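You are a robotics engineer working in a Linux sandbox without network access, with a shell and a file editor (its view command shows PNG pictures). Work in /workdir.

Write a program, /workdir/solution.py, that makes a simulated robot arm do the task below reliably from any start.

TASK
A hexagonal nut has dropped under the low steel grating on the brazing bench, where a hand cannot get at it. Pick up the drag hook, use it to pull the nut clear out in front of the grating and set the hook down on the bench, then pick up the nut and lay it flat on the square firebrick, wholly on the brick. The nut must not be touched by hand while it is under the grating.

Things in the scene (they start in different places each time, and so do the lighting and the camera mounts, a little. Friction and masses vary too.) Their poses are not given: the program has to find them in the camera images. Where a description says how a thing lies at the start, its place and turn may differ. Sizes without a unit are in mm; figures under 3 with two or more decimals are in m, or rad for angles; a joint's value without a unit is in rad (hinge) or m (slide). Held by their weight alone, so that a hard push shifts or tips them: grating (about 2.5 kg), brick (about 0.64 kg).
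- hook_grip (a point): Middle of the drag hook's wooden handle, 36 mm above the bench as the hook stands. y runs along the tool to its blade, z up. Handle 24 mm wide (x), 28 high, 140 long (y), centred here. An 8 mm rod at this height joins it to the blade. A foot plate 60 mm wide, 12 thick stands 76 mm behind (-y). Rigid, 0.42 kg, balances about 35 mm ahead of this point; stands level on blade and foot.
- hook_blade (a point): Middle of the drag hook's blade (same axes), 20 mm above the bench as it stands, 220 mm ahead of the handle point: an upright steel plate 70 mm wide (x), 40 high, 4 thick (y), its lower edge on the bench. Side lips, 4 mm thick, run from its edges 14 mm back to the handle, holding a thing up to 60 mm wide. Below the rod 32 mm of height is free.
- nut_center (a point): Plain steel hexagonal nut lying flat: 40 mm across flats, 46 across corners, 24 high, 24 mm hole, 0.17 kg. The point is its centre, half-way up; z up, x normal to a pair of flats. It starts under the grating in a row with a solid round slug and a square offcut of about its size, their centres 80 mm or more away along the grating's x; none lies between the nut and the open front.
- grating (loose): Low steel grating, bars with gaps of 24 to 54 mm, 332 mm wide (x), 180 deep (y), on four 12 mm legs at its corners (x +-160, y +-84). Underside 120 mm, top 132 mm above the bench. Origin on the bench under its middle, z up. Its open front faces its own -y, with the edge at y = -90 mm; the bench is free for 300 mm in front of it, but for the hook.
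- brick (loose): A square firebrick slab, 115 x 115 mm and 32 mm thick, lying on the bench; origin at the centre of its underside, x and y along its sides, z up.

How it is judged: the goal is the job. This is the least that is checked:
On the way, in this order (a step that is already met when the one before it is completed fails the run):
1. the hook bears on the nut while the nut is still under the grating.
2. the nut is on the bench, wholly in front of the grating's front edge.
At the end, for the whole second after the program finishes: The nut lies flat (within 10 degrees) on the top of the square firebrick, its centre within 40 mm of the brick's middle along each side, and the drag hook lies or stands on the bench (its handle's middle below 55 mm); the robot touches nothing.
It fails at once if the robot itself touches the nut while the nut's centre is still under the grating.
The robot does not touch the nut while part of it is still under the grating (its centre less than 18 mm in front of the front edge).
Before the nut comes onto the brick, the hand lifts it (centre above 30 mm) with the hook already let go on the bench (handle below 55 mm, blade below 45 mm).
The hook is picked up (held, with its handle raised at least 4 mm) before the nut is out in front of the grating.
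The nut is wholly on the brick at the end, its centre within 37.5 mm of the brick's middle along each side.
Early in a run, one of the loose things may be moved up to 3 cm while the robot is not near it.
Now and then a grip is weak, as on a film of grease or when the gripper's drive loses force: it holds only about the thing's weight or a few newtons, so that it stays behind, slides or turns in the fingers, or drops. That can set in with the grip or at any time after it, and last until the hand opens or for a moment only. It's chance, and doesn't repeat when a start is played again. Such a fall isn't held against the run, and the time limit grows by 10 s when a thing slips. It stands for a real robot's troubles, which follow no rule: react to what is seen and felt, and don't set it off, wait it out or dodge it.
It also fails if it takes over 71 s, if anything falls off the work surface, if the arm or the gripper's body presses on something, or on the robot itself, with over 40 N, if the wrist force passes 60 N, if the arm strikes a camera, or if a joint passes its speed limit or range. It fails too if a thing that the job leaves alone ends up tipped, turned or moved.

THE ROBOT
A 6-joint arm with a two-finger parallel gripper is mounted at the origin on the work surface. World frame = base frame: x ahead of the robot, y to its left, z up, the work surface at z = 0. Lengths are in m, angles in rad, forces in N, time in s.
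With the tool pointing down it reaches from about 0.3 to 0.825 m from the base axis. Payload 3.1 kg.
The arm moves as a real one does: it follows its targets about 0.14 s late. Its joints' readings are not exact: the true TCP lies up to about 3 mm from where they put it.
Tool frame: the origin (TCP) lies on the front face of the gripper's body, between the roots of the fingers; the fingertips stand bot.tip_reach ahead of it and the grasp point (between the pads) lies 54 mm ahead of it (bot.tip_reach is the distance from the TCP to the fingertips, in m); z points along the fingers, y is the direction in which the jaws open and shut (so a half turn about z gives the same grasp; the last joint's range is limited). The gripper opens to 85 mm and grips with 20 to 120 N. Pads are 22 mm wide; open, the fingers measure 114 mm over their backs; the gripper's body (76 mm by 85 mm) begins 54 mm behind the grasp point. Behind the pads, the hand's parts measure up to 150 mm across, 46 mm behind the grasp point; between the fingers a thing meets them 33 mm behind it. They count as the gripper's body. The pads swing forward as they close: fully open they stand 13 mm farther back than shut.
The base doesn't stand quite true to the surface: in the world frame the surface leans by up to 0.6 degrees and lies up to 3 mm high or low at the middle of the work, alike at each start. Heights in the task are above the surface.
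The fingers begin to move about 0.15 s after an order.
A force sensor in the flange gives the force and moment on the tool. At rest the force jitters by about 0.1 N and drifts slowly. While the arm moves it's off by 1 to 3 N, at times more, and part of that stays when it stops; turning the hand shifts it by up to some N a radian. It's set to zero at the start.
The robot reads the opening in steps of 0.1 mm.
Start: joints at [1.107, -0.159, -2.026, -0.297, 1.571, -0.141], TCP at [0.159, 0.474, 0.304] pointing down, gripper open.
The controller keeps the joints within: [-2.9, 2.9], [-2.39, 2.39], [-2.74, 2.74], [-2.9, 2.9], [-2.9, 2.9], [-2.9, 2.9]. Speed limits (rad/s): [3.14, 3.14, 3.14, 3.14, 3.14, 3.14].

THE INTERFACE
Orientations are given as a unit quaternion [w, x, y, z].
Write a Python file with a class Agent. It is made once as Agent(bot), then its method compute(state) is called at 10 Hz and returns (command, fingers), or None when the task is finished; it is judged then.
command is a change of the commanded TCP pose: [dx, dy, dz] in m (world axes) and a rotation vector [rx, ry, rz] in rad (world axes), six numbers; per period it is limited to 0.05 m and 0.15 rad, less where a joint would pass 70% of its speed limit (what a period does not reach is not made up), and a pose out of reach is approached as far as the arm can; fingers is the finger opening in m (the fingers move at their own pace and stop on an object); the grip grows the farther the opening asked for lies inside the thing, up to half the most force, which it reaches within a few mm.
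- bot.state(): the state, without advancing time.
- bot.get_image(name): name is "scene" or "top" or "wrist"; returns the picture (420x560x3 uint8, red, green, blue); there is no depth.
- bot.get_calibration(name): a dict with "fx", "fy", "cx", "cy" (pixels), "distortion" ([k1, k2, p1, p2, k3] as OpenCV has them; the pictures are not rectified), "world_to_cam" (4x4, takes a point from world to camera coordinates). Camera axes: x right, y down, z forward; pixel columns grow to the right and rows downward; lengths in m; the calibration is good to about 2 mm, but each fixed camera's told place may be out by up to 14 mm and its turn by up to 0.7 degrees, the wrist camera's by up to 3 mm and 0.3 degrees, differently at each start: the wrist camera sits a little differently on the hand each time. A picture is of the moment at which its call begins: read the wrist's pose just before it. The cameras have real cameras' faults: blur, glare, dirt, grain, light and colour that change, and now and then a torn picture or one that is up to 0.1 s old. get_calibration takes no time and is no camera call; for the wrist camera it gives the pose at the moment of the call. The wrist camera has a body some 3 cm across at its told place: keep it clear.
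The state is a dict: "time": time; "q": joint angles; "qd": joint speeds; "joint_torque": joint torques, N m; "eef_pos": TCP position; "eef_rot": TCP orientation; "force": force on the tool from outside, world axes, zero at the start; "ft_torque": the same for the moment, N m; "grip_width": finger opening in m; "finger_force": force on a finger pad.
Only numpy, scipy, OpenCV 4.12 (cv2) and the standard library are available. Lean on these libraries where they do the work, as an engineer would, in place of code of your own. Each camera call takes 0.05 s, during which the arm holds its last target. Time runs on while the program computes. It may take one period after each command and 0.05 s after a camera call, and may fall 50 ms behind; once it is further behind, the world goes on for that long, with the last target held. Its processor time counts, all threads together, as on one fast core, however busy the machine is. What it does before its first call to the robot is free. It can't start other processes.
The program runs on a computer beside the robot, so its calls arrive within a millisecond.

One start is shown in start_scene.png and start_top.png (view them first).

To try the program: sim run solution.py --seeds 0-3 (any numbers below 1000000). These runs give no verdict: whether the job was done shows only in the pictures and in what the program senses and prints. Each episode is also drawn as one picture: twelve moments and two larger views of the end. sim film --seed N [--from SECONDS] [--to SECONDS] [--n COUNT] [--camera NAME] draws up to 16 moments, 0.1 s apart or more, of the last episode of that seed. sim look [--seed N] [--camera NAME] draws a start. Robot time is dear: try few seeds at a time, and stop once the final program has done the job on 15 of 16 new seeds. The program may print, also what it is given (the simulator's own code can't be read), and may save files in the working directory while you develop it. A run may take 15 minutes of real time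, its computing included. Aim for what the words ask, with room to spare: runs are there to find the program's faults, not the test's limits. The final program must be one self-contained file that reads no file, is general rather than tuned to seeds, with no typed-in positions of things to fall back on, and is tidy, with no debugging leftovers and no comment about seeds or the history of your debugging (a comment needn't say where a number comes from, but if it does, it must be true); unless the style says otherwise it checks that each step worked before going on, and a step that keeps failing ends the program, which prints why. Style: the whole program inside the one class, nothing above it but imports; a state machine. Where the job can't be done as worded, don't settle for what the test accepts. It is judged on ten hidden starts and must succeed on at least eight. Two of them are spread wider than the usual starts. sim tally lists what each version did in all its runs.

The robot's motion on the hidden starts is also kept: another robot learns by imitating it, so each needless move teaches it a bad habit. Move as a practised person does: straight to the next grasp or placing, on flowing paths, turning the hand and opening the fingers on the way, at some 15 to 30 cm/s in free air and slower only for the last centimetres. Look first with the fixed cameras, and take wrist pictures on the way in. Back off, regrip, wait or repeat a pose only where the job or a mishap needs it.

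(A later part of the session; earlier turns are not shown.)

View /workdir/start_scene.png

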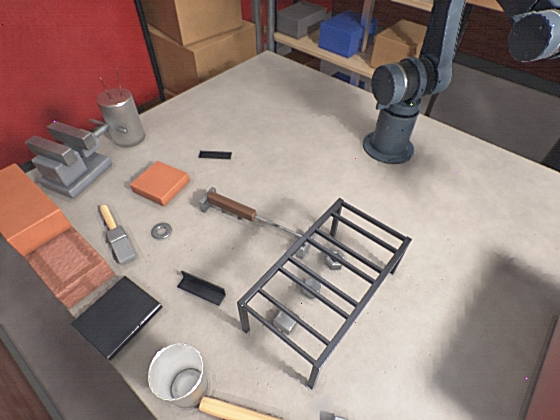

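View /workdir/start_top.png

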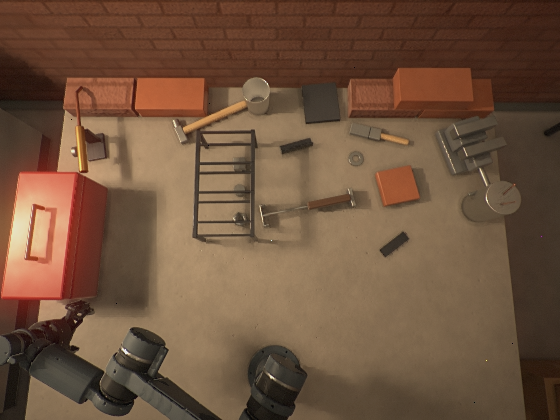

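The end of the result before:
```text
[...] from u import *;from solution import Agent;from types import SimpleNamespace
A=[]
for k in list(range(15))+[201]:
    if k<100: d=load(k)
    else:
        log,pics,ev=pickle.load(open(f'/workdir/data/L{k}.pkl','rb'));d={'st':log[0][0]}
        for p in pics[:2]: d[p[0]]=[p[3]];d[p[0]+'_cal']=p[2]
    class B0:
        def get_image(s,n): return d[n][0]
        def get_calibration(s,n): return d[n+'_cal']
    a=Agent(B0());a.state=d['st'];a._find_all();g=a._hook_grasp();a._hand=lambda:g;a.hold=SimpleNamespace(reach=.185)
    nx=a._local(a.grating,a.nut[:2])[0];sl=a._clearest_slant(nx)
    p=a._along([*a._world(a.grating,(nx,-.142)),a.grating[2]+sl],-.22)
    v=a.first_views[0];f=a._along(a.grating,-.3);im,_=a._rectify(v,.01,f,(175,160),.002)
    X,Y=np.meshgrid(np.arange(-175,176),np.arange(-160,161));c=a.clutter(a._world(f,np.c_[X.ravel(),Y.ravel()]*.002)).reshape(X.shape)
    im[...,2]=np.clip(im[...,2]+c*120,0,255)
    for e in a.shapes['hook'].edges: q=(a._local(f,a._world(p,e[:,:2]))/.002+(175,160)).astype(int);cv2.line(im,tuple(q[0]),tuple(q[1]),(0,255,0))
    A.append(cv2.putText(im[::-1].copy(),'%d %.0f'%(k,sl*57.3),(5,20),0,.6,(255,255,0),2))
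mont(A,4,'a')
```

View /workdir/pics/a.png

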